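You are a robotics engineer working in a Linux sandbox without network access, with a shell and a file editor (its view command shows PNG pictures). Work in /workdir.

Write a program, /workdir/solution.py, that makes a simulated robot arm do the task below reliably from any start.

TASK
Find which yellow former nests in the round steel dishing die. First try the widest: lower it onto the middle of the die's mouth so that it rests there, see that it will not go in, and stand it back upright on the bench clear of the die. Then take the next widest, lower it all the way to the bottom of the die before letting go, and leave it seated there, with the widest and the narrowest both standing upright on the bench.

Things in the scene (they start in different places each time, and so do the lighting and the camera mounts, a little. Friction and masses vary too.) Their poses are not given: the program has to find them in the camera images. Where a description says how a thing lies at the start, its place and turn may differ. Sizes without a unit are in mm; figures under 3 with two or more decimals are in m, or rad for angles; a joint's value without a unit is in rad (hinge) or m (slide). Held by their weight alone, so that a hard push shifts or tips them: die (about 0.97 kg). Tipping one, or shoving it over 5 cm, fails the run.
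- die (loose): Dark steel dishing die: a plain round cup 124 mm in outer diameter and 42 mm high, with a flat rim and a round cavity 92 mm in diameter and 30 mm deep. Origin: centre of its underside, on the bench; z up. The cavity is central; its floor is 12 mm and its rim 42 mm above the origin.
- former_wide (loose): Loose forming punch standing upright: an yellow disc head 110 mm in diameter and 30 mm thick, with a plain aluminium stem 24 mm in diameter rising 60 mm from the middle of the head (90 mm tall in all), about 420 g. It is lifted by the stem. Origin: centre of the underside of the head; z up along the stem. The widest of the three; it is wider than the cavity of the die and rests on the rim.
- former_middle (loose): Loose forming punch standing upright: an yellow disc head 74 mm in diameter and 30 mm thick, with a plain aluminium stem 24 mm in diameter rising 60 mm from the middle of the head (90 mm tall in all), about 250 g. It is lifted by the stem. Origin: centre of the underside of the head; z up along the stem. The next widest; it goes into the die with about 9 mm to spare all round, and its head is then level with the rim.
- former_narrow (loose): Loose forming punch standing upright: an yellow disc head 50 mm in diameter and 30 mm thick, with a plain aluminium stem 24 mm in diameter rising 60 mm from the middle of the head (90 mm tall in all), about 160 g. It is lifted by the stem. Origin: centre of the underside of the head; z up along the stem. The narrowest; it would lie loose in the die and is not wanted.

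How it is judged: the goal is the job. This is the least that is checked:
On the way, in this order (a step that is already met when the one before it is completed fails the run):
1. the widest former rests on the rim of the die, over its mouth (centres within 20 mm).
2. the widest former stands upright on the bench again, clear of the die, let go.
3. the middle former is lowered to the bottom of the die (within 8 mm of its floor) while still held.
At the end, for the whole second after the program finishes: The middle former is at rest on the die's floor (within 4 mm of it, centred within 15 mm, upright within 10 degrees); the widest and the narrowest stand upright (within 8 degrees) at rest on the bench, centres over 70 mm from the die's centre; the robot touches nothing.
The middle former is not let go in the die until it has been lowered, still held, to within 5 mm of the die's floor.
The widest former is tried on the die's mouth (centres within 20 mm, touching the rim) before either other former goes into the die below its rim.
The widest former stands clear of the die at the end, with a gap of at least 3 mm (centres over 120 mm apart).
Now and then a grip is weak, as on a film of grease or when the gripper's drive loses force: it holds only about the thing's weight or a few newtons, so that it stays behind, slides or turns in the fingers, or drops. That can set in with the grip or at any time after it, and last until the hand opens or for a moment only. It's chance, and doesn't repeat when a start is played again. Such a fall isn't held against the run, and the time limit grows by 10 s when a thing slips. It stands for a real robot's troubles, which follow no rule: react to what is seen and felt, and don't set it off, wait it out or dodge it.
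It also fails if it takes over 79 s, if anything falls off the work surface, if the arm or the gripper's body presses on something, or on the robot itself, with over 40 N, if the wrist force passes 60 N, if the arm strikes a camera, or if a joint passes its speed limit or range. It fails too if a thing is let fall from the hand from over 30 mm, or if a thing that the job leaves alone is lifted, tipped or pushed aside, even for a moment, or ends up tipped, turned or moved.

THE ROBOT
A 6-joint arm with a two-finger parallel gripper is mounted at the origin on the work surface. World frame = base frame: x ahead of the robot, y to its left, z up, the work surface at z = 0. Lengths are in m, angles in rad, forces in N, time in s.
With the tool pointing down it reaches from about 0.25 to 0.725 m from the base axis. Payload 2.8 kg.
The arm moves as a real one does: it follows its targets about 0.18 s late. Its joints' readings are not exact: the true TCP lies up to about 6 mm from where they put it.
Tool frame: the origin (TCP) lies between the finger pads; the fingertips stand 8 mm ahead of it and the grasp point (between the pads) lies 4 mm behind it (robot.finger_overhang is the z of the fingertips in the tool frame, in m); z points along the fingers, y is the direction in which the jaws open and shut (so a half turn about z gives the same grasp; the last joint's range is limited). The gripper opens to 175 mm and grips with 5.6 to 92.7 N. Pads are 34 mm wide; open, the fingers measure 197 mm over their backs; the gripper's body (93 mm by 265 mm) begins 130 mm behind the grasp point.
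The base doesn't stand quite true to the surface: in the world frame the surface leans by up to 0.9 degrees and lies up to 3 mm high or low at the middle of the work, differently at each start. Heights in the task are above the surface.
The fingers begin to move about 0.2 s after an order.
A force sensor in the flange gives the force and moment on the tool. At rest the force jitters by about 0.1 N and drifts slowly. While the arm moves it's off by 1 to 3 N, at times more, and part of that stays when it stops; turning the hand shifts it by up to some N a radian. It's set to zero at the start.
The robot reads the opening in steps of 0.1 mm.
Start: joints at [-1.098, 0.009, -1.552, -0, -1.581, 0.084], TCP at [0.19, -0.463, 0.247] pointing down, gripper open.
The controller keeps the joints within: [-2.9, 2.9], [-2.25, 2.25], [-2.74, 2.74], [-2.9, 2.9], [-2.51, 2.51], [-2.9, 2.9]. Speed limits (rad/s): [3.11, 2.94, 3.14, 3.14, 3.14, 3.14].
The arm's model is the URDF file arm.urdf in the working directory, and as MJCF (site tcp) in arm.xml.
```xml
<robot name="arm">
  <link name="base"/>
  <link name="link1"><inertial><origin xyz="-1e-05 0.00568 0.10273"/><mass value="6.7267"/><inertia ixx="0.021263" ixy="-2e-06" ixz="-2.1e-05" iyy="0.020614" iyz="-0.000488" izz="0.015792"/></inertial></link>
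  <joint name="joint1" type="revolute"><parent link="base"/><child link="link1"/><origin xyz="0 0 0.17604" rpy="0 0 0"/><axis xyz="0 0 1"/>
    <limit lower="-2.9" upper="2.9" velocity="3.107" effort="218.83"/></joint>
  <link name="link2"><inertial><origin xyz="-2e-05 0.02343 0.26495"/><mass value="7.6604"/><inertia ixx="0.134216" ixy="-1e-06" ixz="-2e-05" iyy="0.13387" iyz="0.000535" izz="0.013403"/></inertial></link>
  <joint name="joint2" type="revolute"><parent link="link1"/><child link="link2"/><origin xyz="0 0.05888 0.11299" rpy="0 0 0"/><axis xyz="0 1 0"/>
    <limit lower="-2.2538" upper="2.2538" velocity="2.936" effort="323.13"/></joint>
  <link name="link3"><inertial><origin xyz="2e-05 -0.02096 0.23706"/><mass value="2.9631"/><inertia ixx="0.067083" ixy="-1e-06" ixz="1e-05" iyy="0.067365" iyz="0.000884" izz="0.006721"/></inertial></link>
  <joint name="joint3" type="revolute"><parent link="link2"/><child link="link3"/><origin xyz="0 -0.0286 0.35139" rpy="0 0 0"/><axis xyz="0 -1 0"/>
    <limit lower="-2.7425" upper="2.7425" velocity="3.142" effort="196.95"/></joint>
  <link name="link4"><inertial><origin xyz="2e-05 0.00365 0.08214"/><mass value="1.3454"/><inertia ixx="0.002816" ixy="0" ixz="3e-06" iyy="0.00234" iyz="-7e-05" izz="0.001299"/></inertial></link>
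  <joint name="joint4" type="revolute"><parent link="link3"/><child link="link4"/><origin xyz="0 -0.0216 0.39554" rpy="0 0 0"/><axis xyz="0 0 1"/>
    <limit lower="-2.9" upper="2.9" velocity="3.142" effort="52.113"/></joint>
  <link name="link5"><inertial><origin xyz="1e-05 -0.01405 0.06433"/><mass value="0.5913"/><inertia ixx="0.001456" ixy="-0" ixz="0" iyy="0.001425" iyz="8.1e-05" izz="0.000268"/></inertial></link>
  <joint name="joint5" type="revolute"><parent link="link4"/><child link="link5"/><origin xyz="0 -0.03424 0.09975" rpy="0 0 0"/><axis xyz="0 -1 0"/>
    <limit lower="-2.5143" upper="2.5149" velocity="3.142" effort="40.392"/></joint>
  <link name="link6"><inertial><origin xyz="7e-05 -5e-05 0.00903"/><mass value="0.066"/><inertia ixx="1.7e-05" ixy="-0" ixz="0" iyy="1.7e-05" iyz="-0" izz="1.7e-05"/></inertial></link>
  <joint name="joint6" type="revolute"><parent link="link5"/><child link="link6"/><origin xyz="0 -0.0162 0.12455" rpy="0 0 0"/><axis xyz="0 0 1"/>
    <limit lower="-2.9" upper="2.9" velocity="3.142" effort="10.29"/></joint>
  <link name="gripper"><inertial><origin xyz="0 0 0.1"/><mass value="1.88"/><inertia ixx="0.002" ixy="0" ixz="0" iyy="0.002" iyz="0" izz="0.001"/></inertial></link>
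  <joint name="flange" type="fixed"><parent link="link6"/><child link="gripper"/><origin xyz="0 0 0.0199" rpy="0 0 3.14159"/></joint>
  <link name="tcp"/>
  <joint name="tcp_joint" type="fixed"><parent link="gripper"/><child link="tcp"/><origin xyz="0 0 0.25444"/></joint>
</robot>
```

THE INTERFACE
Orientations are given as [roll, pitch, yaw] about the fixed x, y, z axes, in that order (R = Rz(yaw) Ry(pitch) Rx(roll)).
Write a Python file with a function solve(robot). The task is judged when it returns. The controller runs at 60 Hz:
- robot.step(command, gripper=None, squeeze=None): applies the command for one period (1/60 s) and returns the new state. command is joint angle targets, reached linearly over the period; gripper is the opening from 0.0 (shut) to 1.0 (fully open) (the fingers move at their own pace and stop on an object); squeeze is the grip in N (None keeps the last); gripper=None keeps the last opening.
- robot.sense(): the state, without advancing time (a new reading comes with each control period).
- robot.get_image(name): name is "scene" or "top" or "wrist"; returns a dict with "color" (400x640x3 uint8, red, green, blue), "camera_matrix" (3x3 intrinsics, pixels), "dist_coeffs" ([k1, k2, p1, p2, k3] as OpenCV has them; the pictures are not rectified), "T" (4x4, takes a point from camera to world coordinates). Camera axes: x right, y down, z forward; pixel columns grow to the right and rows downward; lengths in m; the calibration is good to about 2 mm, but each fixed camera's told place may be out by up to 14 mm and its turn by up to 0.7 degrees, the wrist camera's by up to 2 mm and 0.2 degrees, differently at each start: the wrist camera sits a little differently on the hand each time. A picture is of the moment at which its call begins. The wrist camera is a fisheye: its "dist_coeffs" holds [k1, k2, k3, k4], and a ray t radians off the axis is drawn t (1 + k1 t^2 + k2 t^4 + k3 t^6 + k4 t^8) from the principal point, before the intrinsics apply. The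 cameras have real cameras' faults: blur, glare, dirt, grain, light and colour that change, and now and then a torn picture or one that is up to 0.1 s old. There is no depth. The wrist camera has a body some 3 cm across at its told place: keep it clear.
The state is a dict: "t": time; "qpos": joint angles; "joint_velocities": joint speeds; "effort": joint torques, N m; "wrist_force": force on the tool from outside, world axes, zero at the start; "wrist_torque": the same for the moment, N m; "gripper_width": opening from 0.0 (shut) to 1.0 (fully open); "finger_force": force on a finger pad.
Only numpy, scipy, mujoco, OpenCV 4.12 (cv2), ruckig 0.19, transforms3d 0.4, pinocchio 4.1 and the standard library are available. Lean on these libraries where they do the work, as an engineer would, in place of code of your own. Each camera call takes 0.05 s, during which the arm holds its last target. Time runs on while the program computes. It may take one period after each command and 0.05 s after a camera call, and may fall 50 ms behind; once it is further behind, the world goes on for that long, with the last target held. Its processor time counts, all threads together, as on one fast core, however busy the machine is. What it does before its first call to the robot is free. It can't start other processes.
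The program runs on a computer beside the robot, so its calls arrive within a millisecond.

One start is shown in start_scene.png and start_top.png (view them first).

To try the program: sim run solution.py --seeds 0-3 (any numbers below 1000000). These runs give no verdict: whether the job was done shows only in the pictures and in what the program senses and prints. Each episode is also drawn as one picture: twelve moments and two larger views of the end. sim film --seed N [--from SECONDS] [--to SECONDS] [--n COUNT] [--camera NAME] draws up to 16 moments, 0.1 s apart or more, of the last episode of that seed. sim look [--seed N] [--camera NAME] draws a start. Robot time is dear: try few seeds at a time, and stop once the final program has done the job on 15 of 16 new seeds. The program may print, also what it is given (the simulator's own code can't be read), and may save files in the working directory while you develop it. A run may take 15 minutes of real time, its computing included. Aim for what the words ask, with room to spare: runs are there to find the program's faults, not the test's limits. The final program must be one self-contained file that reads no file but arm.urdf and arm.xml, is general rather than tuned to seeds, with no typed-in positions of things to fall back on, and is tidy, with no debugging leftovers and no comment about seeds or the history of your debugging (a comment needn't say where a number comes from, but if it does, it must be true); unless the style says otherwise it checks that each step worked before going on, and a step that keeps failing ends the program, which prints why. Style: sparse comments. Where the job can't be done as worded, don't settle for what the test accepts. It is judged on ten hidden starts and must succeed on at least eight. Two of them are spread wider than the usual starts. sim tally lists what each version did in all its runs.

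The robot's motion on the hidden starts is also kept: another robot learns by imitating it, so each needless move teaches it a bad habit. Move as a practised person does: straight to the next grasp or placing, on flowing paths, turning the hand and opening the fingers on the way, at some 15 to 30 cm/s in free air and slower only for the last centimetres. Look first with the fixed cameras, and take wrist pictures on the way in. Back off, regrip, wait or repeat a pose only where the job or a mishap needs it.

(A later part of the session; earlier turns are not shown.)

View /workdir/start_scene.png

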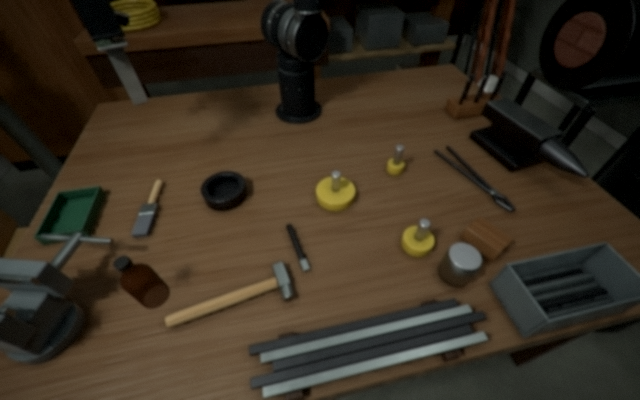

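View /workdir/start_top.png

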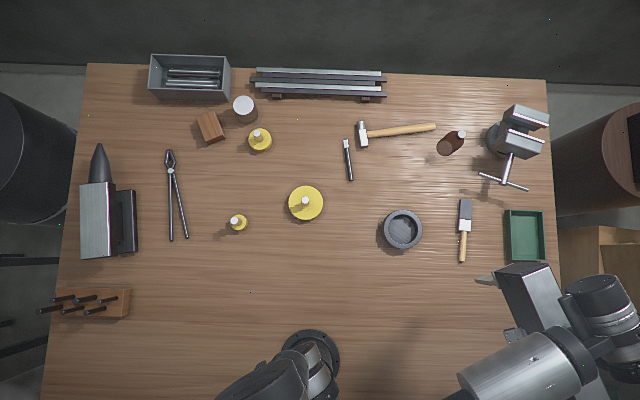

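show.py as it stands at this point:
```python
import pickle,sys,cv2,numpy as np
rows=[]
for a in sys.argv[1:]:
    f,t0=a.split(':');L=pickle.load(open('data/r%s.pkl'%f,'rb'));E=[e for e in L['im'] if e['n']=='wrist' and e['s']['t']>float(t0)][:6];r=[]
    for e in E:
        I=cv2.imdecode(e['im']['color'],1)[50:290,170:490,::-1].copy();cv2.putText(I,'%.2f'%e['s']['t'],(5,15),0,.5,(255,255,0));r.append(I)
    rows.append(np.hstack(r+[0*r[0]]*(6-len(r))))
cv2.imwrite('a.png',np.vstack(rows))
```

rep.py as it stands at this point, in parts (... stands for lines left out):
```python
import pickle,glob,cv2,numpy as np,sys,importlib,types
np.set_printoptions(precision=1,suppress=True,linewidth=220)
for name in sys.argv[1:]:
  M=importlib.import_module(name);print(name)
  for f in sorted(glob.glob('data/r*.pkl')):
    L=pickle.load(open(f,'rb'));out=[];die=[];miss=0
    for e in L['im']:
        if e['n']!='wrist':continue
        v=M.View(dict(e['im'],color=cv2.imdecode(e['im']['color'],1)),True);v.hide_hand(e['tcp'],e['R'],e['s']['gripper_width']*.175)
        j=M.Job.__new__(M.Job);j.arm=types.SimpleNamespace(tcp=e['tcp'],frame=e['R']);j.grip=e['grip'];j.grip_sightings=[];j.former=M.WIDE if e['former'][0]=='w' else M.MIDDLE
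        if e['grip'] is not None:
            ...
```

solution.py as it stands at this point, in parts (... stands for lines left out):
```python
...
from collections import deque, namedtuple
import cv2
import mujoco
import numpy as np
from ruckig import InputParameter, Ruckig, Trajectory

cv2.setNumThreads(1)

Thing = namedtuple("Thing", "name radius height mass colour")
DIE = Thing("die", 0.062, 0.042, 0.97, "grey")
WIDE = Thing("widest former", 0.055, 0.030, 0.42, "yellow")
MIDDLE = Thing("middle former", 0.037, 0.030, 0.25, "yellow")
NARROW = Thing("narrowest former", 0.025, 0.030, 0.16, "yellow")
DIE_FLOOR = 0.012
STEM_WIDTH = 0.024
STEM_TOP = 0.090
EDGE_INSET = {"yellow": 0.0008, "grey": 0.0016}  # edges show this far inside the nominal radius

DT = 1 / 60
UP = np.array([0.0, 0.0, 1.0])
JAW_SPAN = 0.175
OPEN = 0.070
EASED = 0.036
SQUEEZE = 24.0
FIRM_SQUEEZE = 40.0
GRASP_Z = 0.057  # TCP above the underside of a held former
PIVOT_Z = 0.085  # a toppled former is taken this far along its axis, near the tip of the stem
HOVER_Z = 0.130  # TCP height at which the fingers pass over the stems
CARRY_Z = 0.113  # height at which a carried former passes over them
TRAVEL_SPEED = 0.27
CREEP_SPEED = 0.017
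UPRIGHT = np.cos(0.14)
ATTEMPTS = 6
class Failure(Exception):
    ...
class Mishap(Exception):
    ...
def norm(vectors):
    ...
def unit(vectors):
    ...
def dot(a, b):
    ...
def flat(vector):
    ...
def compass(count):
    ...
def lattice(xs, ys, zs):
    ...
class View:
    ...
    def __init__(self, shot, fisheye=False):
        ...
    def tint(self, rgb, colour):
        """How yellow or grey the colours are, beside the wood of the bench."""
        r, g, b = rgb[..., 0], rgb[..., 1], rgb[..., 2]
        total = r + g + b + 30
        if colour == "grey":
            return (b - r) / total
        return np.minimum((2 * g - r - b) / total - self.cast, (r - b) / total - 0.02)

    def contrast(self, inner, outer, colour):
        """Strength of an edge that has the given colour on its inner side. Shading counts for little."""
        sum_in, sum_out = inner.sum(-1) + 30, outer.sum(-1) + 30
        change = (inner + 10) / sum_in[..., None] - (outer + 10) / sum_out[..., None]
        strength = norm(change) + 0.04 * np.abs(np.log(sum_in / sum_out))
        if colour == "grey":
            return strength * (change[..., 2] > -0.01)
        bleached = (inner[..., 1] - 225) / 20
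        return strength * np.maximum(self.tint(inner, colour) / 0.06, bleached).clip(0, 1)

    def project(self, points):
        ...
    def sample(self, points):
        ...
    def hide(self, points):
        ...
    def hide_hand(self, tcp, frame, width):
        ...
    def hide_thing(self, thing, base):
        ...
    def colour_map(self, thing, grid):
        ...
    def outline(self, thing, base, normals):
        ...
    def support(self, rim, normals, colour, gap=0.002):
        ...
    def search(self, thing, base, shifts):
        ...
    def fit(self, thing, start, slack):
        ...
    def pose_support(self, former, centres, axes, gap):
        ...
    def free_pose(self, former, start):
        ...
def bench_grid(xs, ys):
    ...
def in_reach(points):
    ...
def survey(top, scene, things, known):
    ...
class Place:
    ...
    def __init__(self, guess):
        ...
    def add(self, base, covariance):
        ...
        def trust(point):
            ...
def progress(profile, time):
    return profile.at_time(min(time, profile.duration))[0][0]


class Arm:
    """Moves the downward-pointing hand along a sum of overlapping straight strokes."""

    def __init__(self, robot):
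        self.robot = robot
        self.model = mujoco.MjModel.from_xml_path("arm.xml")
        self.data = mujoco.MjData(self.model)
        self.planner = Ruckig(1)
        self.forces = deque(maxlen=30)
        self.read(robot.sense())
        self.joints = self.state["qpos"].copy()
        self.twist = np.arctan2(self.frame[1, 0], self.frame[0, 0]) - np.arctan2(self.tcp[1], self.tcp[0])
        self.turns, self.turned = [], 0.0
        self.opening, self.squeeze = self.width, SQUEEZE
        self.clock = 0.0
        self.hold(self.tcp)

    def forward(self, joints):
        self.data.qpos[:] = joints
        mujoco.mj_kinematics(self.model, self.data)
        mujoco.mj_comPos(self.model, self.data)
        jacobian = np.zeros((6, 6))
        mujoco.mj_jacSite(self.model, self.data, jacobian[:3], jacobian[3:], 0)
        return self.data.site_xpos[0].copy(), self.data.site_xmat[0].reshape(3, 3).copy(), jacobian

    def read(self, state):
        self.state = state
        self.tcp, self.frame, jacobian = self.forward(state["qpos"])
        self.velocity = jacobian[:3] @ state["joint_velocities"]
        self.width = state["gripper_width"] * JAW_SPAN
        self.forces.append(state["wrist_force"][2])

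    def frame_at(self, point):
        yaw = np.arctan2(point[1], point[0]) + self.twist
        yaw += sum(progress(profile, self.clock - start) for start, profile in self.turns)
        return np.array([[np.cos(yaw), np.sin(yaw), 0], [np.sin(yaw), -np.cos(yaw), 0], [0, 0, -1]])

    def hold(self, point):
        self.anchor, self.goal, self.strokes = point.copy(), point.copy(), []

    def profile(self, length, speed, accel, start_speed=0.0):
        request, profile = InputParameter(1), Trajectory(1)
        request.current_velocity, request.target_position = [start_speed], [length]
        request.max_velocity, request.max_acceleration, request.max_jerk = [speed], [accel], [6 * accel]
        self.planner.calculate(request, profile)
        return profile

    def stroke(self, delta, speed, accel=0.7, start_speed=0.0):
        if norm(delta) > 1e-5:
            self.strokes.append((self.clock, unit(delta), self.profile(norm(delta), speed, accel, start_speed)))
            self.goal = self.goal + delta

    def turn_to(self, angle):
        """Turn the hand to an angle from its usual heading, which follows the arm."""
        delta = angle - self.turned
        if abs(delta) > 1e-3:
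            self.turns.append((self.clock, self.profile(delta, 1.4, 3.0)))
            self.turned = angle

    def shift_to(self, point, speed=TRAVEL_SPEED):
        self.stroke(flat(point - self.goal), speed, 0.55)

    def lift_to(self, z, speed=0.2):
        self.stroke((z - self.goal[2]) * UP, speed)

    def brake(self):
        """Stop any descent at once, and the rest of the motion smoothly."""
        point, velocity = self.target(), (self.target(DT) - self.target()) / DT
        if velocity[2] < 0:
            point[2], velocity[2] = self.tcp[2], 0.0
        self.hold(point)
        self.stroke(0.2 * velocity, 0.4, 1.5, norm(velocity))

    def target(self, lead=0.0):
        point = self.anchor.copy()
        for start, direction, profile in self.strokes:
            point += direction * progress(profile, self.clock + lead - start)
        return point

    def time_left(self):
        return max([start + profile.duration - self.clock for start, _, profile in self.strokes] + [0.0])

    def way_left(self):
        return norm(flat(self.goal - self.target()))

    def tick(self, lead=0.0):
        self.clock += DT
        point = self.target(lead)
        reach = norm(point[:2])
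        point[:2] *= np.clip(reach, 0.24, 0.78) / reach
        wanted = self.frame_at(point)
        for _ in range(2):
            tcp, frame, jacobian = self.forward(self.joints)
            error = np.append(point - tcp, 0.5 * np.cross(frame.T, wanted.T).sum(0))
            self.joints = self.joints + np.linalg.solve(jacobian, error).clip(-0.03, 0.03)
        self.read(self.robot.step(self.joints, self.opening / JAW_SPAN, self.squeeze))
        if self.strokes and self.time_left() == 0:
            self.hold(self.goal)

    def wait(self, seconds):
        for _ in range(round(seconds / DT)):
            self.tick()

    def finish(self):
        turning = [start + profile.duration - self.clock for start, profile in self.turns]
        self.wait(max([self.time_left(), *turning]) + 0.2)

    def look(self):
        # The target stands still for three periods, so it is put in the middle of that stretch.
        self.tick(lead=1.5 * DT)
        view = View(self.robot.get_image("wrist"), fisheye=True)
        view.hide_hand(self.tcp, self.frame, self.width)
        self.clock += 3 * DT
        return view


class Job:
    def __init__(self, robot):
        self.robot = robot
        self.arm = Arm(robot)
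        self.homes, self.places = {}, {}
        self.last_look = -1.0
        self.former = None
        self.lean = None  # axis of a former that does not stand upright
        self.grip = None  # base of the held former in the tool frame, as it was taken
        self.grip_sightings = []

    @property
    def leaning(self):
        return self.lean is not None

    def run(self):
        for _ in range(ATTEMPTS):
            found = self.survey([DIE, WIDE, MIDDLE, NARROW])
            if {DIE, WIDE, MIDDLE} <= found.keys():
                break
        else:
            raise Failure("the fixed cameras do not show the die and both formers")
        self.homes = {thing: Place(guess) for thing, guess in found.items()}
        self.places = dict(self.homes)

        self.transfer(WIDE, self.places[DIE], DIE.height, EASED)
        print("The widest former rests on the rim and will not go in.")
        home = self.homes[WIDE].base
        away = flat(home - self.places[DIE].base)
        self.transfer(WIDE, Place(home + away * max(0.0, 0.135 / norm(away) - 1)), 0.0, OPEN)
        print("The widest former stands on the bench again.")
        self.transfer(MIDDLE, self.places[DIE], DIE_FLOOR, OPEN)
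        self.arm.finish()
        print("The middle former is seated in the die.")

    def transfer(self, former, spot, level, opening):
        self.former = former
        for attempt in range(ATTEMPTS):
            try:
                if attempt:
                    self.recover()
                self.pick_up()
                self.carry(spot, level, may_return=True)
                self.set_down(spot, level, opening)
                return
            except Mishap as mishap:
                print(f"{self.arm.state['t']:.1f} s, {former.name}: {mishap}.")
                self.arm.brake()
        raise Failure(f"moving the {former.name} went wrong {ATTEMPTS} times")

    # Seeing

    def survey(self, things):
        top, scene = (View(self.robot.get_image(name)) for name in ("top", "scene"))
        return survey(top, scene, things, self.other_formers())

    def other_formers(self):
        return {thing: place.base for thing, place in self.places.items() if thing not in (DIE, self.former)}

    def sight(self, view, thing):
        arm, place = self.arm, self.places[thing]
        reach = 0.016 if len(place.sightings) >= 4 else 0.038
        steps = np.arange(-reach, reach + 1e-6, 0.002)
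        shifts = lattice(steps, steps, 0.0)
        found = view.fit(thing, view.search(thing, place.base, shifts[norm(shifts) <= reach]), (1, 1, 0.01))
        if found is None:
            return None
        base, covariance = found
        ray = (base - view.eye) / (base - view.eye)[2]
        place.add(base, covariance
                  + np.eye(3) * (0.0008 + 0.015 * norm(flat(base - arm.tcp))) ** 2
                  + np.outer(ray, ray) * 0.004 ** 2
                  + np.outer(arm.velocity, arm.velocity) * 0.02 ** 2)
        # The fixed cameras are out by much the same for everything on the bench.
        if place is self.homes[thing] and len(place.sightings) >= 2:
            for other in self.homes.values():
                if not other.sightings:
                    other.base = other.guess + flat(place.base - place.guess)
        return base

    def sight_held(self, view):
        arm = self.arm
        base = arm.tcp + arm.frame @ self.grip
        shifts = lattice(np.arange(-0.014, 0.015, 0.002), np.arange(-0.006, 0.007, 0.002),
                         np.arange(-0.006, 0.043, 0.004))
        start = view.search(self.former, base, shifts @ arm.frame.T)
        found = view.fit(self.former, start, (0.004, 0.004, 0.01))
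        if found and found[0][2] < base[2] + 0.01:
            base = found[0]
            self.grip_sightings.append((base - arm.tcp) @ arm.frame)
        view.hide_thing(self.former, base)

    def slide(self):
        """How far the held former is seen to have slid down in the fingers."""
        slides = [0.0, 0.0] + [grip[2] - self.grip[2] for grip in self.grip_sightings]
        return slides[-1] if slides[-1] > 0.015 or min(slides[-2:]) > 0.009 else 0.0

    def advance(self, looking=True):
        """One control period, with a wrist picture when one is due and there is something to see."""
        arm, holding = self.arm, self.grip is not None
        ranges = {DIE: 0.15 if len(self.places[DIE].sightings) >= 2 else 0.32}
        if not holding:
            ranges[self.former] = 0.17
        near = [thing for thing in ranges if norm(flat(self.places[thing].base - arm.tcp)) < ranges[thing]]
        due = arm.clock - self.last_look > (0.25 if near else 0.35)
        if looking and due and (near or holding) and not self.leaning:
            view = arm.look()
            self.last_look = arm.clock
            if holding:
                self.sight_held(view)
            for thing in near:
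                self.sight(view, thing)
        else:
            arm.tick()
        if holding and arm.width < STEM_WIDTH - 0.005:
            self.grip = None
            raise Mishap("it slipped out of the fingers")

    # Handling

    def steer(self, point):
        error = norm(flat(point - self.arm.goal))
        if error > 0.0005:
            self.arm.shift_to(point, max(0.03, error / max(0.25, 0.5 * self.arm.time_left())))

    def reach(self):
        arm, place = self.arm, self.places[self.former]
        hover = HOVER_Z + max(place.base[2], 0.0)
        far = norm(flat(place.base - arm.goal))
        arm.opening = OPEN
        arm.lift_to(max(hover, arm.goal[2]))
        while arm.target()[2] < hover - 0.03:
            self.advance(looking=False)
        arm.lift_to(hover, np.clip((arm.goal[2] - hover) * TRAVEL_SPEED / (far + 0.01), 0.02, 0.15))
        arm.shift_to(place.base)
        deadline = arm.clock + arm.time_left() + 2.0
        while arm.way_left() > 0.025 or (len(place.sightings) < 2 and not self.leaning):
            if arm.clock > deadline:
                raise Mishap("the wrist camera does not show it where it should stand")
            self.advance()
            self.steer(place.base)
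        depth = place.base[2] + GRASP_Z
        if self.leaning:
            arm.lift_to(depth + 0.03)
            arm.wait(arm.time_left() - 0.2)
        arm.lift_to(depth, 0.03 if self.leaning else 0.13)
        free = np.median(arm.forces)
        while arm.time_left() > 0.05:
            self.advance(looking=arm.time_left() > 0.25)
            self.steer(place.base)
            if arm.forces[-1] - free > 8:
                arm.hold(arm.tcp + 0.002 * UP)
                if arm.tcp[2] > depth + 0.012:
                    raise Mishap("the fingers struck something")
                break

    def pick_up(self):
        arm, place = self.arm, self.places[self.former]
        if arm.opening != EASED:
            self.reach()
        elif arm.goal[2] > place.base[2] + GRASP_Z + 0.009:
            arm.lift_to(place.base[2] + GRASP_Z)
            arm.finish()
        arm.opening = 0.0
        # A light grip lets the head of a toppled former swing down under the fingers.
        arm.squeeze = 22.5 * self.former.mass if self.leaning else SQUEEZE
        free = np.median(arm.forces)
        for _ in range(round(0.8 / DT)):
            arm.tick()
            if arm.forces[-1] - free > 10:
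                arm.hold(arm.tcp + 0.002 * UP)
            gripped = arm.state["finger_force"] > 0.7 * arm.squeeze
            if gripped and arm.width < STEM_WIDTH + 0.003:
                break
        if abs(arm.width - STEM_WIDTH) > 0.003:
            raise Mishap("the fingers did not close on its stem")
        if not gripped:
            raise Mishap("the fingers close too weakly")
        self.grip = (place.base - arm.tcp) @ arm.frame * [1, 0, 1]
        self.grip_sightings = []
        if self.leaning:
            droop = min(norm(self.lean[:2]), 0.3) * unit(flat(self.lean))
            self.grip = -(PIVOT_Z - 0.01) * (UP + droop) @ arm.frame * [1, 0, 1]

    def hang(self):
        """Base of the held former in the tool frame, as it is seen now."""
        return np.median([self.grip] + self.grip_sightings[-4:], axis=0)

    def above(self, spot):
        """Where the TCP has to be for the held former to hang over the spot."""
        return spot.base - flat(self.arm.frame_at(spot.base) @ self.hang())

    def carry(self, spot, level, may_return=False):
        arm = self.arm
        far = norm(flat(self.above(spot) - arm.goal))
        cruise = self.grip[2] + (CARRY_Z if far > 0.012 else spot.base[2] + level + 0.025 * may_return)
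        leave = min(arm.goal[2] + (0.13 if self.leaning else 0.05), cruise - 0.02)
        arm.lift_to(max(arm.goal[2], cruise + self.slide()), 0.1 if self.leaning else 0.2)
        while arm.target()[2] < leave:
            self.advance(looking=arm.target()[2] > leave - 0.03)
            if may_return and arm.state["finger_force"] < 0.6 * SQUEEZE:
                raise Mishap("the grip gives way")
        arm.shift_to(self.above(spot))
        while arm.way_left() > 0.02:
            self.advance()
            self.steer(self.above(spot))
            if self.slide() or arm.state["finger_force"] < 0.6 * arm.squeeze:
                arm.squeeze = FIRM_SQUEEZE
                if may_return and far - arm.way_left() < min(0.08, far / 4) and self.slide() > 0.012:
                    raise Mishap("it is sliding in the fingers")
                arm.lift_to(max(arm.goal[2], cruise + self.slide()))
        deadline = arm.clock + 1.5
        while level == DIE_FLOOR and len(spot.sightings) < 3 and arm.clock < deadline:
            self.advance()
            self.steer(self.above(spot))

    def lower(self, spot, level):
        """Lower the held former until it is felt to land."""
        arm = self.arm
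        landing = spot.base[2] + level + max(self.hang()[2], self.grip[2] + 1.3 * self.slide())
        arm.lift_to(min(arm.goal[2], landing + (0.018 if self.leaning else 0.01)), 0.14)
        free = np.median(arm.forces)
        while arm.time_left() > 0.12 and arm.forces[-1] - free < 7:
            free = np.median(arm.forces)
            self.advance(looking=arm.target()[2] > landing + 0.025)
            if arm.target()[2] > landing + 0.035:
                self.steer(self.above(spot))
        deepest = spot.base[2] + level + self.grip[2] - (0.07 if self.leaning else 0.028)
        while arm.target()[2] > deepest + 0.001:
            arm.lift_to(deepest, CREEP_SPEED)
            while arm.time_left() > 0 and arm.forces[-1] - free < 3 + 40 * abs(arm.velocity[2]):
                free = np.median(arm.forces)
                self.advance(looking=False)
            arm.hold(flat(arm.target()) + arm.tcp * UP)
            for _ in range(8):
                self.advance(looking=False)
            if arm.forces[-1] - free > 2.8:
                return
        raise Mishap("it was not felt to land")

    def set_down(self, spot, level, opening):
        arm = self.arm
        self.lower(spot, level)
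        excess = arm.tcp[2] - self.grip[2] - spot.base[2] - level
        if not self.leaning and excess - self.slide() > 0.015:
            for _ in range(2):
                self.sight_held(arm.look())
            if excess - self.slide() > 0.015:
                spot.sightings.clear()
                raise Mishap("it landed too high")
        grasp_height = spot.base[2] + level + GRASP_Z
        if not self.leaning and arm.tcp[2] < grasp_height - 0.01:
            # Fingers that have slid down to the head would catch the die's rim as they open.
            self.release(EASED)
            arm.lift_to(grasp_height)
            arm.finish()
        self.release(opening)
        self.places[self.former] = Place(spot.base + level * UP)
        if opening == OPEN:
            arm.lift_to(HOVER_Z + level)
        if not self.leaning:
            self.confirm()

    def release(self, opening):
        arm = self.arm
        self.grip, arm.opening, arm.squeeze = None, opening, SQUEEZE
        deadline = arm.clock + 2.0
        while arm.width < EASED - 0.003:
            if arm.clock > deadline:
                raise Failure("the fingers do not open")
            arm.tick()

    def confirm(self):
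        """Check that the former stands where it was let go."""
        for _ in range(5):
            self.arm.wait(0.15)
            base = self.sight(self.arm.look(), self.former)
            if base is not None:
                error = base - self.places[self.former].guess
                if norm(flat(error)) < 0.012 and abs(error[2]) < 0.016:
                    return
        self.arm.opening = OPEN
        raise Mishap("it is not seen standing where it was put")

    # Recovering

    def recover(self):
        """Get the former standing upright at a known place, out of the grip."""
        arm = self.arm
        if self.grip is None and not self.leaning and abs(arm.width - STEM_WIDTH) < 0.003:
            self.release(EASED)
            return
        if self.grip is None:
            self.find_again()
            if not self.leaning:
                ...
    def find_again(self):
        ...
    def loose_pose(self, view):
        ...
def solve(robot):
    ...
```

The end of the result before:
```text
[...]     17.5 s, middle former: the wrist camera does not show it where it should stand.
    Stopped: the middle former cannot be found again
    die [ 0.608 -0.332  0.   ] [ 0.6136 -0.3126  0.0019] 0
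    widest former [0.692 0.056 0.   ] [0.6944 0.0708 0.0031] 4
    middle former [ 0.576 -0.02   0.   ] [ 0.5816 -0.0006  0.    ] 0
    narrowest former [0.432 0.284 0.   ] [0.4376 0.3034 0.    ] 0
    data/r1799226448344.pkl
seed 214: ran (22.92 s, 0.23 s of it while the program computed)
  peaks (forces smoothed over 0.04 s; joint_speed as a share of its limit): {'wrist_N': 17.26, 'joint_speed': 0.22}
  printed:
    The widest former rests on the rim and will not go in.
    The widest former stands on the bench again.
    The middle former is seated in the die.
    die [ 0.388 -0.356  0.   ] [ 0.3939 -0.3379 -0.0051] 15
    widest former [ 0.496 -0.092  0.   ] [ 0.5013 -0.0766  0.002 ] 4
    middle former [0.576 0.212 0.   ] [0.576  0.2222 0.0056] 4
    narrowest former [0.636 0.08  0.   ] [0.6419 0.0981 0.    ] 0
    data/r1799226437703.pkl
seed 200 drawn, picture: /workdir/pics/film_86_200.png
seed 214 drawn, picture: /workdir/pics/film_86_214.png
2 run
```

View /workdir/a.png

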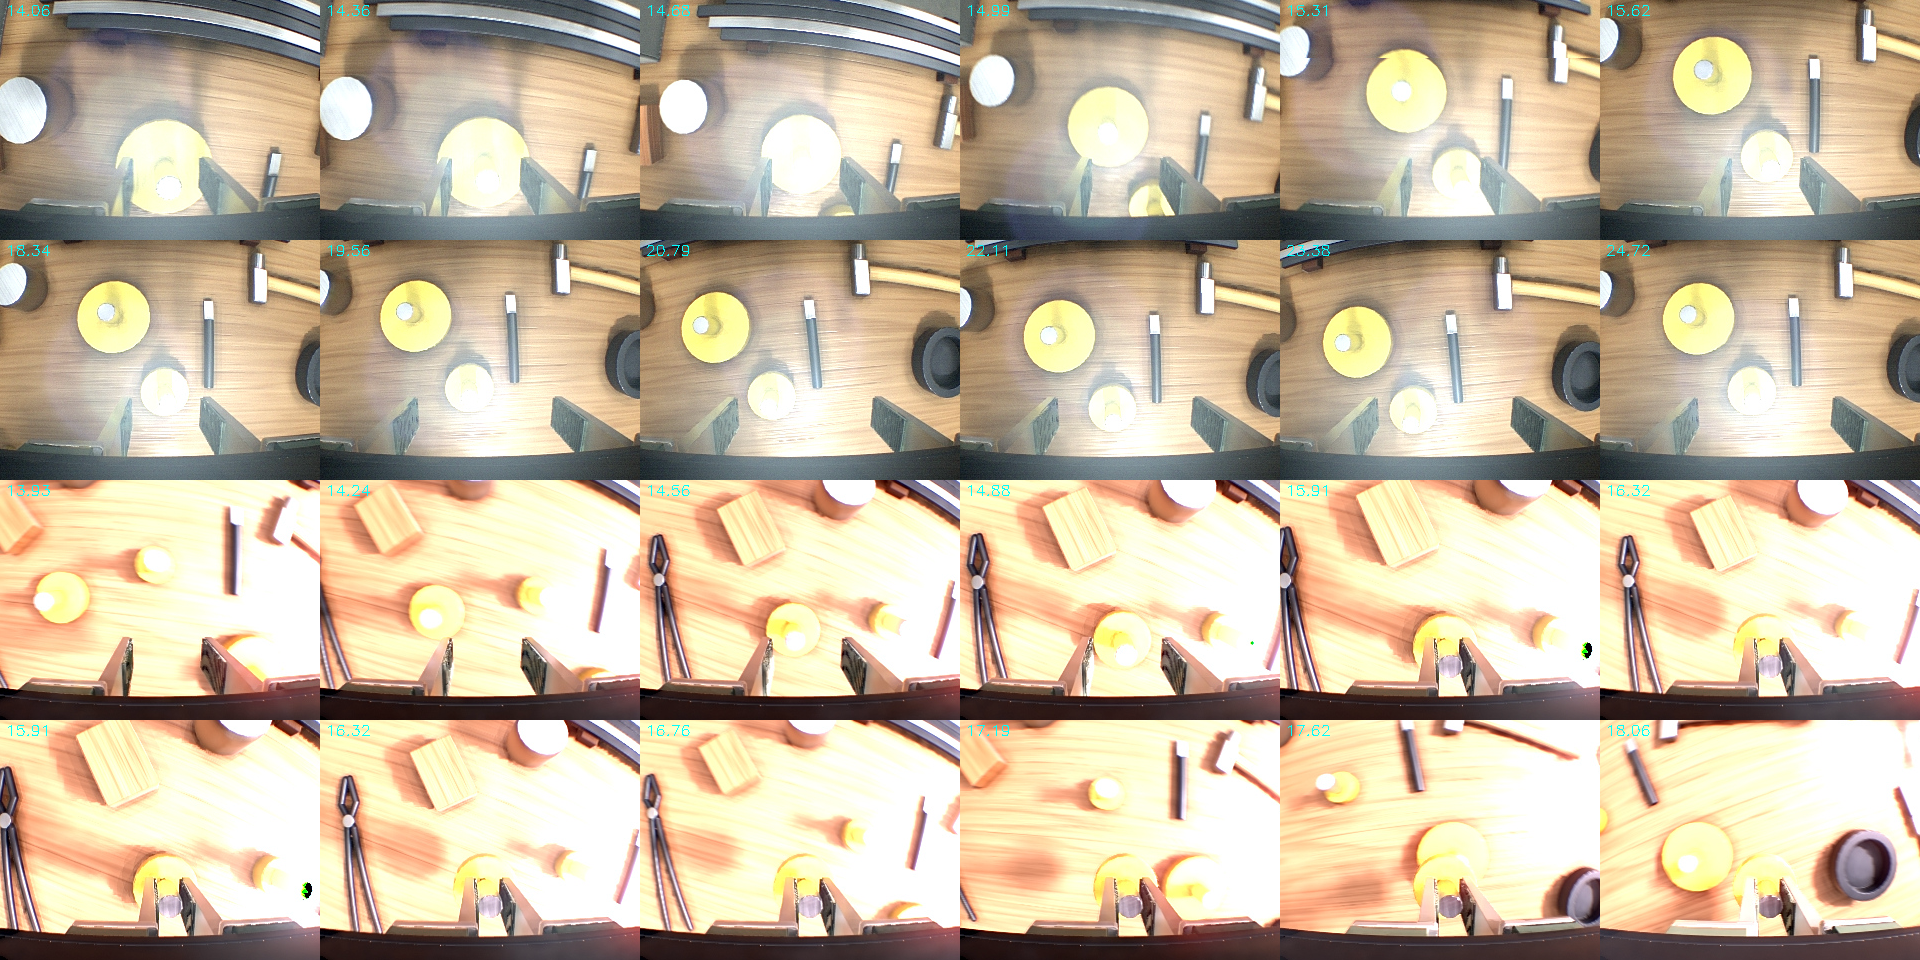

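```bash
cd /workdir; cp solution.py old.py; python - <<'E'
s=open('solution.py').read()
def R(a,b):
    global s
    assert a in s,a
    s=s.replace(a,b)
R('''        if colour == "grey":
            return strength * (change[..., 2] > -0.01)
''','''        # Glare pales the colours on both sides.
        strength *= 1 + ((np.minimum(inner.min(-1), outer.min(-1)) - 100) / 45).clip(0, 3)
        if colour == "grey":
            return strength * (change[..., 2] > -0.01)
''')
open('solution.py','w').write(s)
E
cat > rep2.py <<'E'
import pickle,glob,cv2,numpy as np,sys,importlib,types
from multiprocessing import Pool
def one(a):
    name,f=a;M=importlib.import_module(name);L=pickle.load(open(f,'rb'));H=[];O={'d':[],'w':[],'m':[]};picked=set()
    if 'narrowest former' not in L['homes']:return f,H,O
    for e in L['im']:
        if e['n']!='wrist':continue
        v=M.View(dict(e['im'],color=cv2.imdecode(e['im']['color'],1)),True);v.hide_hand(e['tcp'],e['R'],e['s']['gripper_width']*.175)
        j=M.Job.__new__(M.Job);j.arm=types.SimpleNamespace(tcp=e['tcp'],frame=e['R']);j.grip=e['grip'];j.grip_sightings=[];j.former=M.WIDE if e['former'][0]=='w' else M.MIDDLE
        if e['grip'] is not None:
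            picked.add(j.former);j.sight_held(v);H.append(round(1e3*(j.grip_sightings[0]-j.grip)[2]) if j.grip_sightings else None)
        for th in (M.DIE,j.former):
            b=L['homes'][th.name][0];d=np.linalg.norm((b-e['tcp'])[:2])
            if th in picked or d>(.25 if th==M.DIE else .12) or (th==M.DIE and j.former==M.WIDE and d<.06 and picked):continue
            st=np.arange(-.038,.038,.002);sh=M.lattice(st,st,0.);r=v.fit(th,v.search(th,b+[.011,-.009,0],sh[M.norm(sh)<.038]),(1,1,.01))
            O[th.name[0]].append(round(1e3*np.linalg.norm((r[0]-b)[:2])) if r else None)
    return f,H,O
if __name__=='__main__':
  F=sorted(glob.glob('data/r*.pkl'));F=[f for f in F if f[-10:-4]in'476467 476571 477633 483281 499666 501136 503913 509583 571945 595383 994162 227485 798565 450617 448344 437703 401607 397710 633318'.split()]
  for name in sys.argv[1:]:
    Rr=Pool(4).map(one,[(name,f) for f in F]);print(name)
    fmt=lambda x:' '.join('-' if v is None else str(v) for v in x[:34])
    for f,H,O in Rr[-2:]:print(' H',fmt(H),'\n',*[k+': '+fmt(v)+'\n' for k,v in O.items()])
    for k in 'Hdwm':
        x=[v for f,H,O in Rr[:-2] for v in (H if k=='H' else O[k])];y=np.abs([v for v in x if v is not None]);print(' ',k,len(x),'miss',len(x)-len(y),'med',np.median(y),'>8',(y>8).sum(),'>12',(y>12).sum())
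E
python rep2.py old solution; python show.py 1799226448344:0.5 1799226448344:5.5
```

View /workdir/a.png

```text
old
 H 4 10 - 3 3 3 -1 -1 -2 -1 -1 6 2 5 1 14 0 -4 5 5 5 3 
 d: 12 2 1 2 0 - - 2 3 - - 5 0 1 2
 w: 1 0 0 0
 m: 3 0 3

 H 3 3 2 - 2 3 3 1 1 0 -3 0 1 - 0 
 d: 5 1 2 4
 w: 1 - 0
 m: - - - - - - - - - - - - - - - - - -

  H 432 miss 4 med 2.0 >8 14 >12 12
  d 253 miss 40 med 2.0 >8 14 >12 3
  w 53 miss 0 med 0.0 >8 0 >12 0
  m 58 miss 0 med 1.0 >8 4 >12 2
solution
 H 4 3 8 4 3 3 -1 -2 -2 -1 -1 -1 -1 4 -2 -5 16 - - 5 5 7 
 d: 13 2 3 2 1 4 - 2 3 - - 2 0 1 2
 w: 1 0 0 0
 m: 3 1 3

 H 3 3 2 4 3 3 3 1 2 0 0 0 1 0 0 
 d: 4 5 2 4
 w: 0 0 0
 m: 15 - 6 6 6 6 5 5 5 6 5 6 5 6 5 6 5 5

  H 432 miss 1 med 2.0 >8 15 >12 12
  d 253 miss 44 med 2.0 >8 15 >12 3
  w 53 miss 0 med 0.0 >8 0 >12 0
  m 58 miss 0 med 1.0 >8 4 >12 2
```

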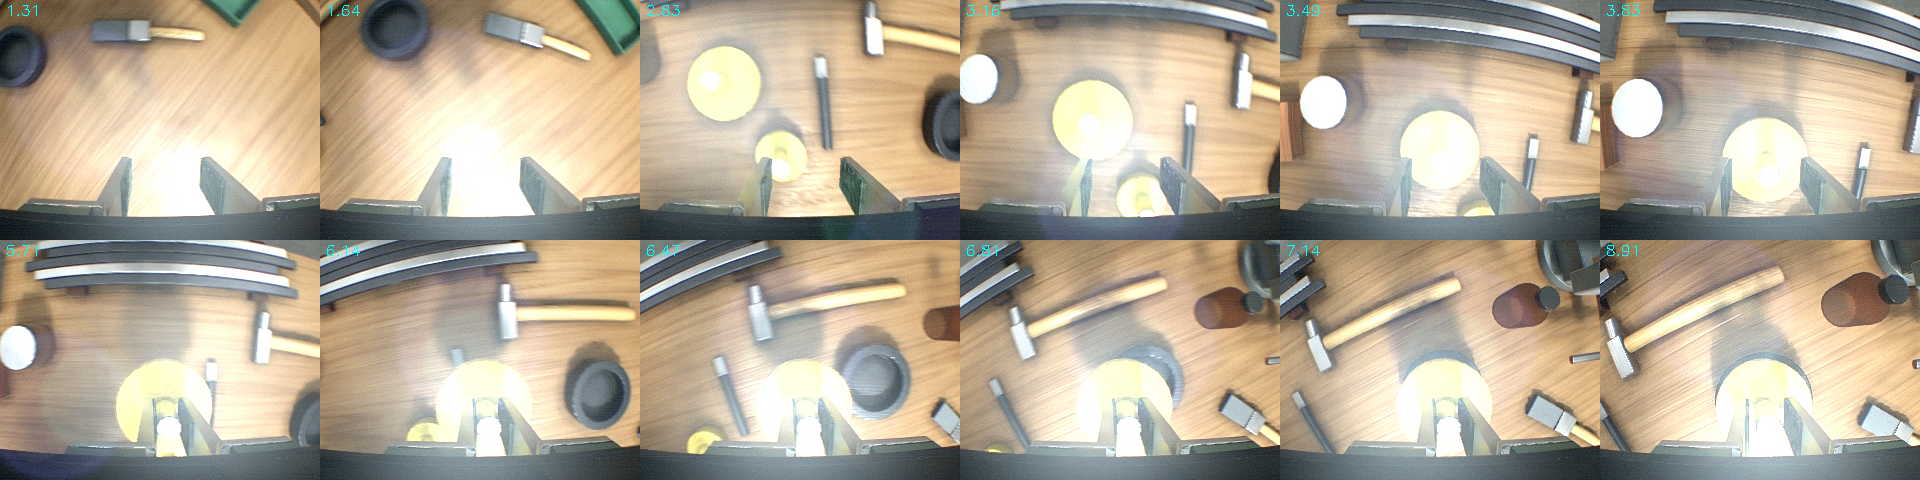

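```bash
cd /workdir; python - <<'E'
s=open('solution.py').read()
def R(a,b):
    global s
    assert a in s,a
    s=s.replace(a,b)
R('''        slides = [0.0, 0.0] + [grip[2] - self.grip[2] for grip in self.grip_sightings]
        return slides[-1] if slides[-1] > 0.015 or min(slides[-2:]) > 0.009 else 0.0
''','''        if len(self.grip_sightings) < 2:
            return 0.0
        slides = np.array(self.grip_sightings)[:, 2] - self.grip[2]
        slides -= np.clip(slides[0], 0.0, 0.006)
        return slides[-1] if slides[-1] > 0.02 or slides[-2:].min() > 0.009 else 0.0
''')
R('''                if may_return and far - arm.way_left() < min(0.08, far / 4) and self.slide() > 0.012:
                    raise Mishap("it is sliding in the fingers")
''','''                early = far - arm.way_left() < min(0.08, far / 4)
                if may_return and early and self.slide() > 0.012 and self.former not in self.put_back:
                    self.put_back.add(self.former)
                    raise Mishap("it is sliding in the fingers")
''')
R('''        self.grip_sightings = []

    @property''','''        self.grip_sightings = []
        self.put_back = set()
        self.undisturbed = True

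    @property''')
R('''                self.arm.brake()
''','''                self.undisturbed = False
                self.arm.brake()
''')
R('''        deadline = arm.clock + arm.time_left() + 2.0
''','''        deadline = arm.clock + arm.time_left() + 1.2
''')
R('''            if arm.clock > deadline:
                raise Mishap("the wrist camera does not show it where it should stand")
''','''            if arm.clock > deadline:
                # Under glare the fixed cameras will do, once the wrist camera has measured their error.
                if self.undisturbed and any(len(home.sightings) >= 2 for home in self.homes.values()):
                    break
                raise Mishap("the wrist camera does not show it where it should stand")
''')
a=s.index('    def confirm(');b=s.index('    # Recovering')
s=s[:a]+'''    def confirm(self):
        """Check that the former stands where it was let go. If glare hides it, the felt landing has to do."""
        seen_elsewhere = 0
        for _ in range(5):
            self.arm.wait(0.15)
            base = self.sight(self.arm.look(), self.former)
            if base is not None:
                error = base - self.places[self.former].guess
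                if norm(flat(error)) < 0.012 and abs(error[2]) < 0.016:
                    return
                seen_elsewhere += 1
        if seen_elsewhere >= 2:
            self.arm.opening = OPEN
            raise Mishap("it does not stand where it was put")
        self.places[self.former] = Place(self.places[self.former].guess)
        print(f"The {self.former.name} was felt to land, but the wrist camera does not confirm it.")

'''+s[b:]
open('solution.py','w').write(s)
E
md5sum solution.py; sim run solution.py --seeds 200,214 | grep -v 'printed\|drawn'
```

```text
86f2f3c1465029c213f76598add0cf6e  solution.py
seed 200: ran (25.47 s, 0.13 s of it while the program computed)
  peaks (forces smoothed over 0.04 s; joint_speed as a share of its limit): {'wrist_N': 10.28, 'joint_speed': 0.25}
    The widest former rests on the rim and will not go in.
    The widest former stands on the bench again.
    The middle former is seated in the die.
seed 214: ran (22.76 s, 0.14 s of it while the program computed)
  peaks (forces smoothed over 0.04 s; joint_speed as a share of its limit): {'wrist_N': 18.23, 'joint_speed': 0.22}
    The widest former rests on the rim and will not go in.
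    The widest former stands on the bench again.
    The middle former is seated in the die.
2 run
```

```bash
cd /workdir; rm -f pics/film_*; sim run solution.py --seeds 300-307 | grep -v 'printed\|The widest former [rs]\|drawn'; sim run solution.py --seeds 308-315 | grep -v 'printed\|The widest former [rs]\|drawn'; python - <<'E'
import cv2,glob,numpy as np
F=sorted(glob.glob('pics/film_*'),key=lambda f:f[-7:]);T=[]
for f in F:
    I=cv2.imread(f);c=lambda r,k:cv2.resize(I[r*225+60:r*225+215,k*300+25:k*300+265],(360,232));w=cv2.resize(I[675+165:675+289,245:369],(232,232))
    t=np.hstack([c(0,0),c(2,3),w]);cv2.putText(t,f[-7:-4],(5,20),0,.7,(255,255,0),2);T.append(t)
cv2.imwrite('a.png',np.vstack([np.hstack(T[i:i+2]) for i in range(0,16,2)]))
E
```

View /workdir/a.png

```text
seed 300: ran (27.72 s, 0.15 s of it while the program computed)
  peaks (forces smoothed over 0.04 s; joint_speed as a share of its limit): {'wrist_N': 28.84, 'joint_speed': 0.25}
    16.9 s, middle former: the grip gives way.
    The middle former is seated in the die.
seed 301: ran (22.2 s, 0.15 s of it while the program computed)
  peaks (forces smoothed over 0.04 s; joint_speed as a share of its limit): {'wrist_N': 20.75, 'joint_speed': 0.26}
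    The middle former is seated in the die.
seed 302: ran (24.29 s, 0.16 s of it while the program computed)
  peaks (forces smoothed over 0.04 s; joint_speed as a share of its limit): {'wrist_N': 19.32, 'joint_speed': 0.24}
    The middle former is seated in the die.
seed 303: ran (22.97 s, 0.15 s of it while the program computed)
  peaks (forces smoothed over 0.04 s; joint_speed as a share of its limit): {'wrist_N': 16.68, 'joint_speed': 0.21}
    The middle former is seated in the die.
seed 304: ran (22.17 s, 0.14 s of it while the program computed)
  peaks (forces smoothed over 0.04 s; joint_speed as a share of its limit): {'wrist_N': 18.69, 'joint_speed': 0.25}
    The middle former is seated in the die.
seed 305: ran (26.15 s, 0.13 s of it while the program computed)
  peaks (forces smoothed over 0.04 s; joint_speed as a share of its limit): {'wrist_N': 10.3, 'joint_speed': 0.24}
    The middle former is seated in the die.
seed 306: ran (27.5 s, 0.15 s of it while the program computed)
  peaks (forces smoothed over 0.04 s; joint_speed as a share of its limit): {'wrist_N': 25.66, 'joint_speed': 0.24}
    8.5 s, widest former: the grip gives way.
    The middle former is seated in the die.
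seed 307: ran (22.57 s, 0.13 s of it while the program computed)
  peaks (forces smoothed over 0.04 s; joint_speed as a share of its limit): {'wrist_N': 20.04, 'joint_speed': 0.22}
    The middle former is seated in the die.
8 run
seed 308: ran (23.02 s, 0.15 s of it while the program computed)
  peaks (forces smoothed over 0.04 s; joint_speed as a share of its limit): {'wrist_N': 17.22, 'joint_speed': 0.28}
    The middle former is seated in the die.
seed 309: ran (27.44 s, 0.16 s of it while the program computed)
  peaks (forces smoothed over 0.04 s; joint_speed as a share of its limit): {'wrist_N': 14.34, 'joint_speed': 0.25}
    The middle former is seated in the die.
seed 310: ran (24.02 s, 0.16 s of it while the program computed)
  peaks (forces smoothed over 0.04 s; joint_speed as a share of its limit): {'wrist_N': 20.37, 'joint_speed': 0.29}
    The middle former is seated in the die.
seed 311: ran (22.56 s, 0.16 s of it while the program computed)
  peaks (forces smoothed over 0.04 s; joint_speed as a share of its limit): {'wrist_N': 19.85, 'joint_speed': 0.3}
    The middle former is seated in the die.
seed 312: ran (26.5 s, 0.13 s of it while the program computed)
  peaks (forces smoothed over 0.04 s; joint_speed as a share of its limit): {'wrist_N': 11.94, 'joint_speed': 0.26}
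    The middle former is seated in the die.
seed 313: ran (23.32 s, 0.13 s of it while the program computed)
  peaks (forces smoothed over 0.04 s; joint_speed as a share of its limit): {'wrist_N': 14.98, 'joint_speed': 0.22}
    The middle former is seated in the die.
seed 314: ran (23.56 s, 0.14 s of it while the program computed)
  peaks (forces smoothed over 0.04 s; joint_speed as a share of its limit): {'wrist_N': 13.99, 'joint_speed': 0.22}
    The middle former is seated in the die.
seed 315: ran (23.57 s, 0.13 s of it while the program computed)
  peaks (forces smoothed over 0.04 s; joint_speed as a share of its limit): {'wrist_N': 18.49, 'joint_speed': 0.23}
    The middle former is seated in the die.
8 run
```

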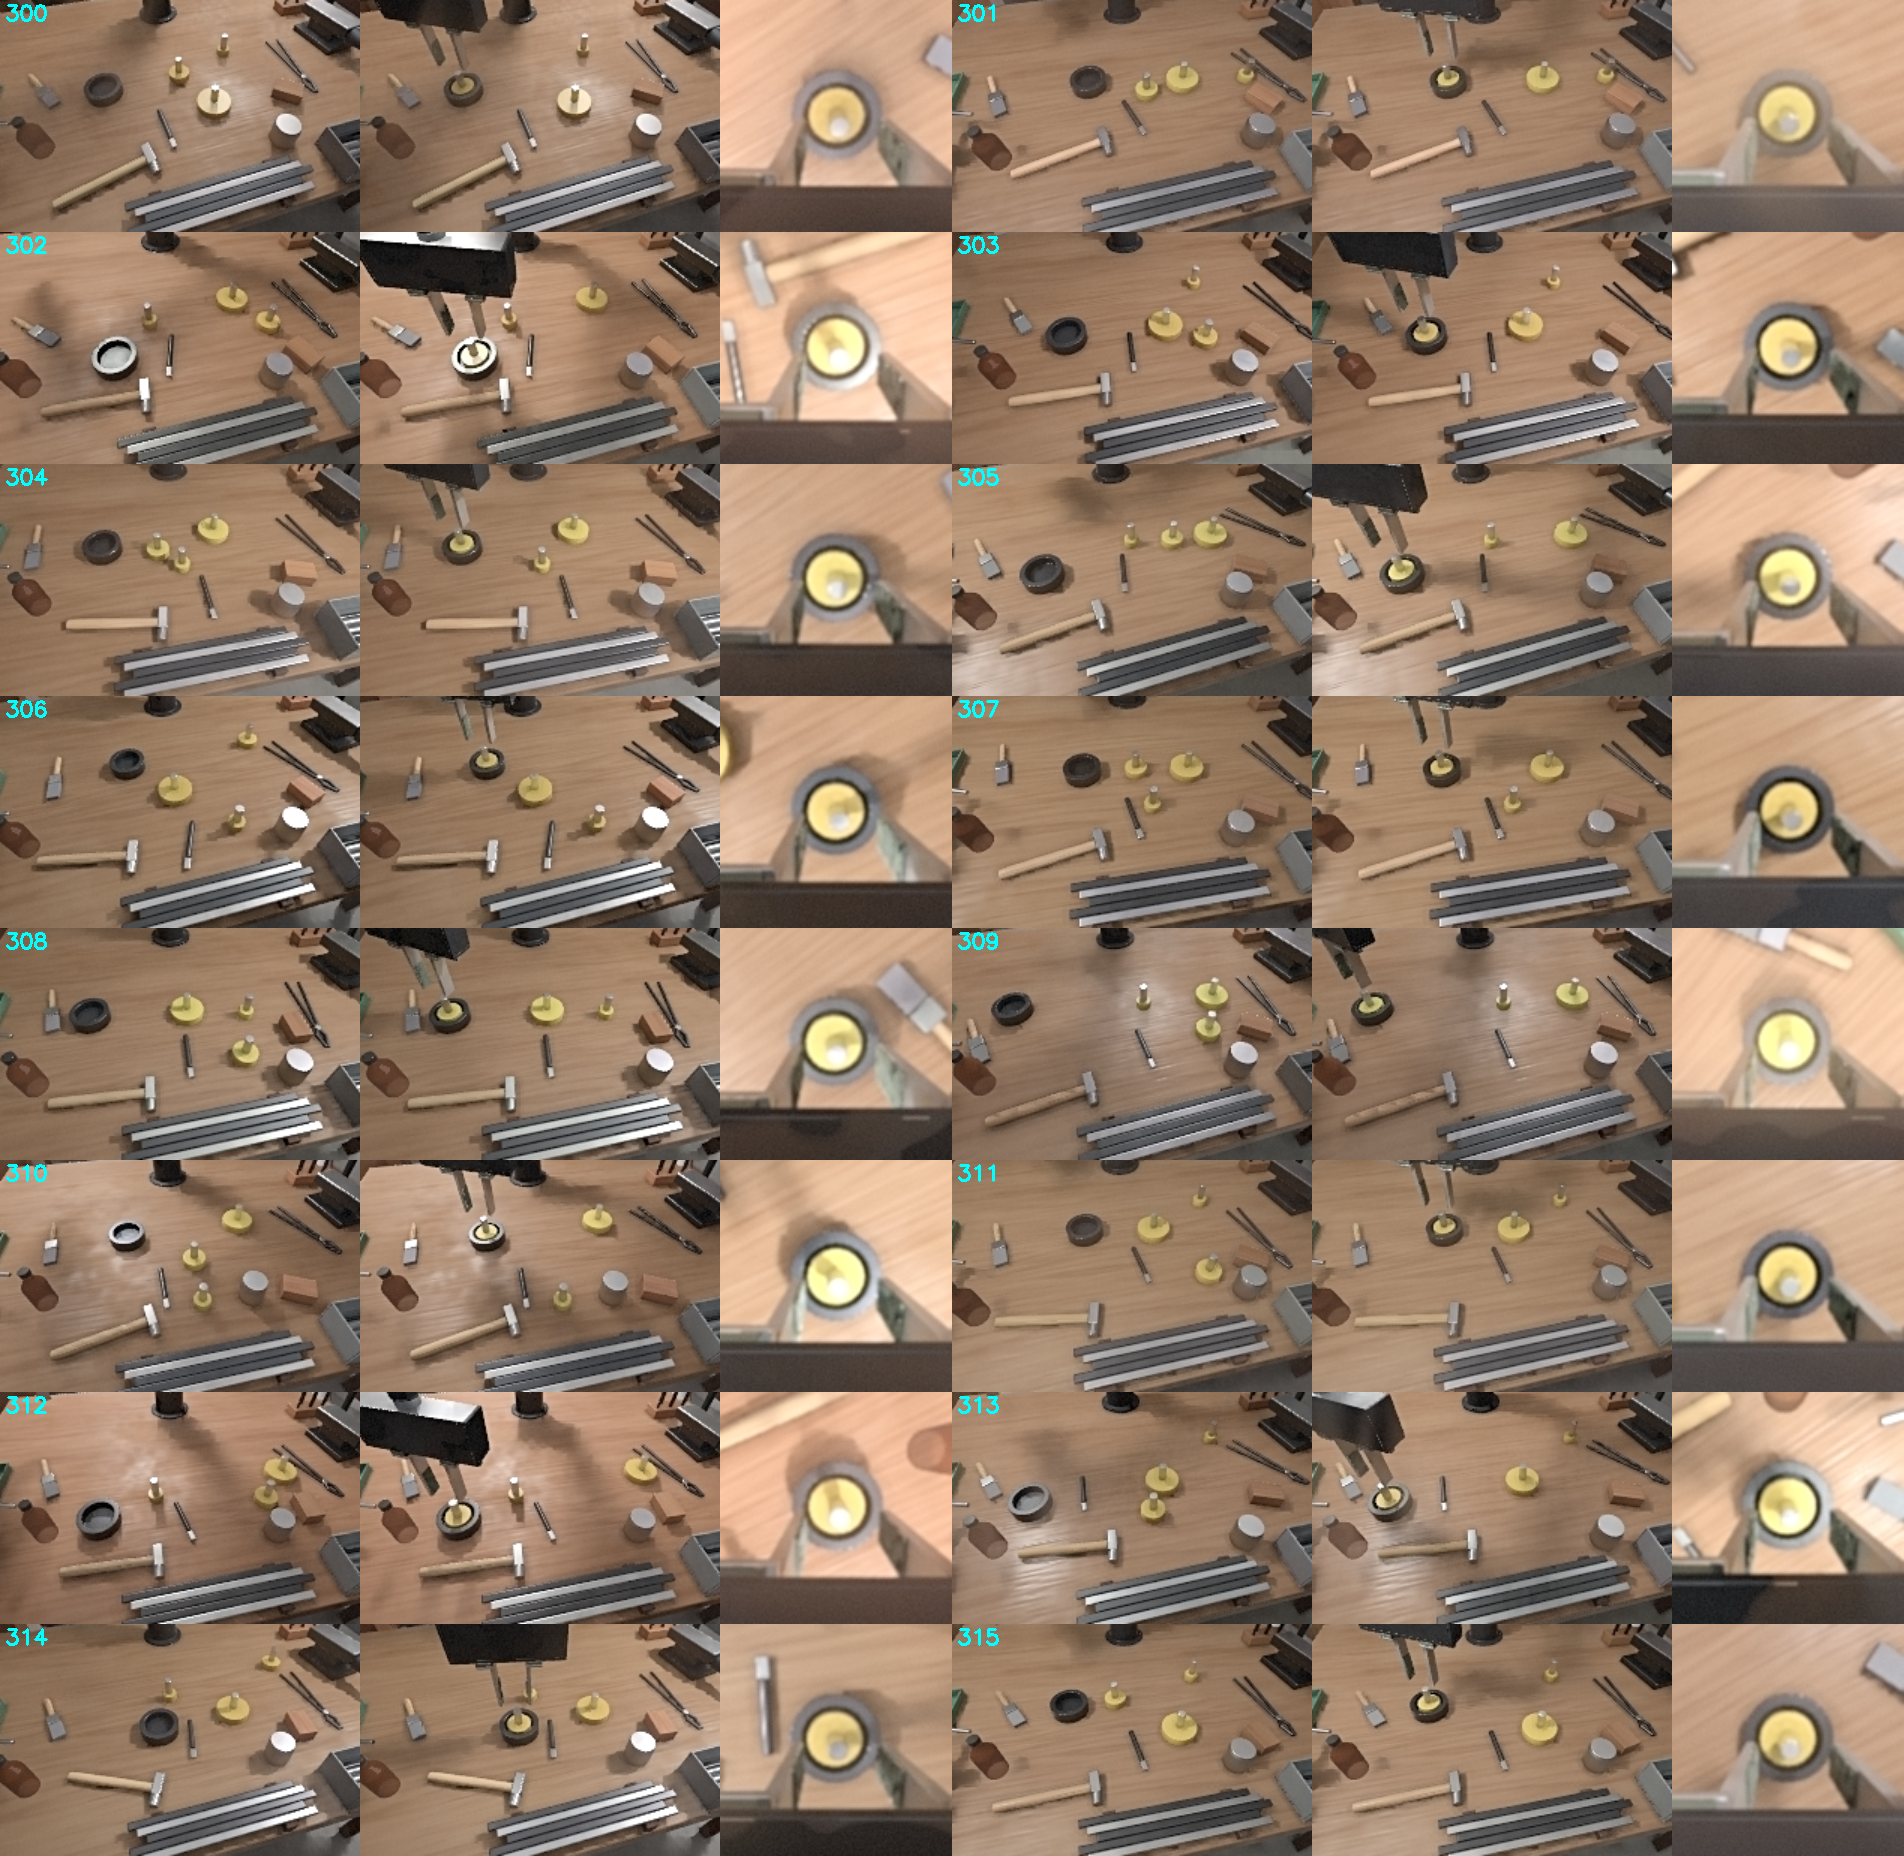

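```bash
cd /workdir; md5sum solution.py; grep -n "#\|print(\|open(\|dbg\|XX" solution.py; sim tally solution.py; rm -rf data __pycache__ cap.py mont.py t[0-9].py exp1.py dev*.py dbg.py old.py rep*.py rp.py plot.py show.py cfg.json *.txt a*.png b.png m_*.png; ls
```

```text
86f2f3c1465029c213f76598add0cf6e  solution.py
19:EDGE_INSET = {"yellow": 0.0008, "grey": 0.0016}  # edges show this far inside the nominal radius
28:GRASP_Z = 0.057  # TCP above the underside of a held former
29:PIVOT_Z = 0.085  # a toppled former is taken this far along its axis, near the tip of the stem
30:HOVER_Z = 0.130  # TCP height at which the fingers pass over the stems
31:CARRY_Z = 0.113  # height at which a carried former passes over them
95:        # Glare pales the colours on both sides.
194:            # Where the side shows, the edge found may be the upper one instead.
238:            # The samples slide along the line of sight, so that height and place do not interfere.
408:        # The target stands still for three periods, so it is put in the middle of that stretch.
423:        self.lean = None  # axis of a former that does not stand upright
424:        self.grip = None  # base of the held former in the tool frame, as it was taken
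444:        print("The widest former rests on the rim and will not go in.")
448:        print("The widest former stands on the bench again.")
451:        print("The middle former is seated in the die.")
464:                print(f"{self.arm.state['t']:.1f} s, {former.name}: {mishap}.")
469:    # Seeing
492:        # The fixed cameras are out by much the same for everything on the bench.
540:    # Handling
560:                # Under glare the fixed cameras will do, once the wrist camera has measured their error.
589:        # A light grip lets the head of a toppled former swing down under the fingers.
679:            # Fingers that have slid down to the head would catch the die's rim as they open.
714:        print(f"The {self.former.name} was felt to land, but the wrist camera does not confirm it.")
716:    # Recovering
740:        self.places[DIE].sightings.clear()  # a fall may have nudged the die
794:        print(f"Stopped: {failure}.")
version 1, cap.py: 12 runs, on seeds 0-11; peak wrist force 0 N, highest fall 0 mm, largest shift of a thing to be left alone 0 mm
version 2, exp1.py: 3 runs, on seeds 0-2; peak wrist force 31 N, highest fall 0 mm, largest shift of a thing to be left alone 0 mm
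version 3, dev.py: 15 runs, on seeds 0-9; peak wrist force 60 N, highest fall 71 mm, largest shift of a thing to be left alone 89 mm
version 4, dev.py: 12 runs, on seeds 6-7,9-17; peak wrist force 21 N, highest fall 81 mm, largest shift of a thing to be left alone 89 mm
version 5, dev.py: 11 runs, on seeds 20-25,103,200,214; peak wrist force 32 N, highest fall 69 mm, largest shift of a thing to be left alone 0 mm
version 6, solution.py: 16 runs, on seeds 100-115; peak wrist force 23 N, highest fall 0 mm, largest shift of a thing to be left alone 0 mm
version 7, dev2.py: 1 runs, on seeds 103; peak wrist force 15 N, highest fall 0 mm, largest shift of a thing to be left alone 0 mm
version 8, solution.py: 16 runs, on seeds 200-215; peak wrist force 30 N, highest fall 0 mm, largest shift of a thing to be left alone 0 mm
version 9, solution.py as it stands: 18 runs, on seeds 200,214,300-315; peak wrist force 29 N, highest fall 0 mm, largest shift of a thing to be left alone 0 mm
arm.urdf
arm.xml
pics
solution.py
start_scene.png
start_top.png
```

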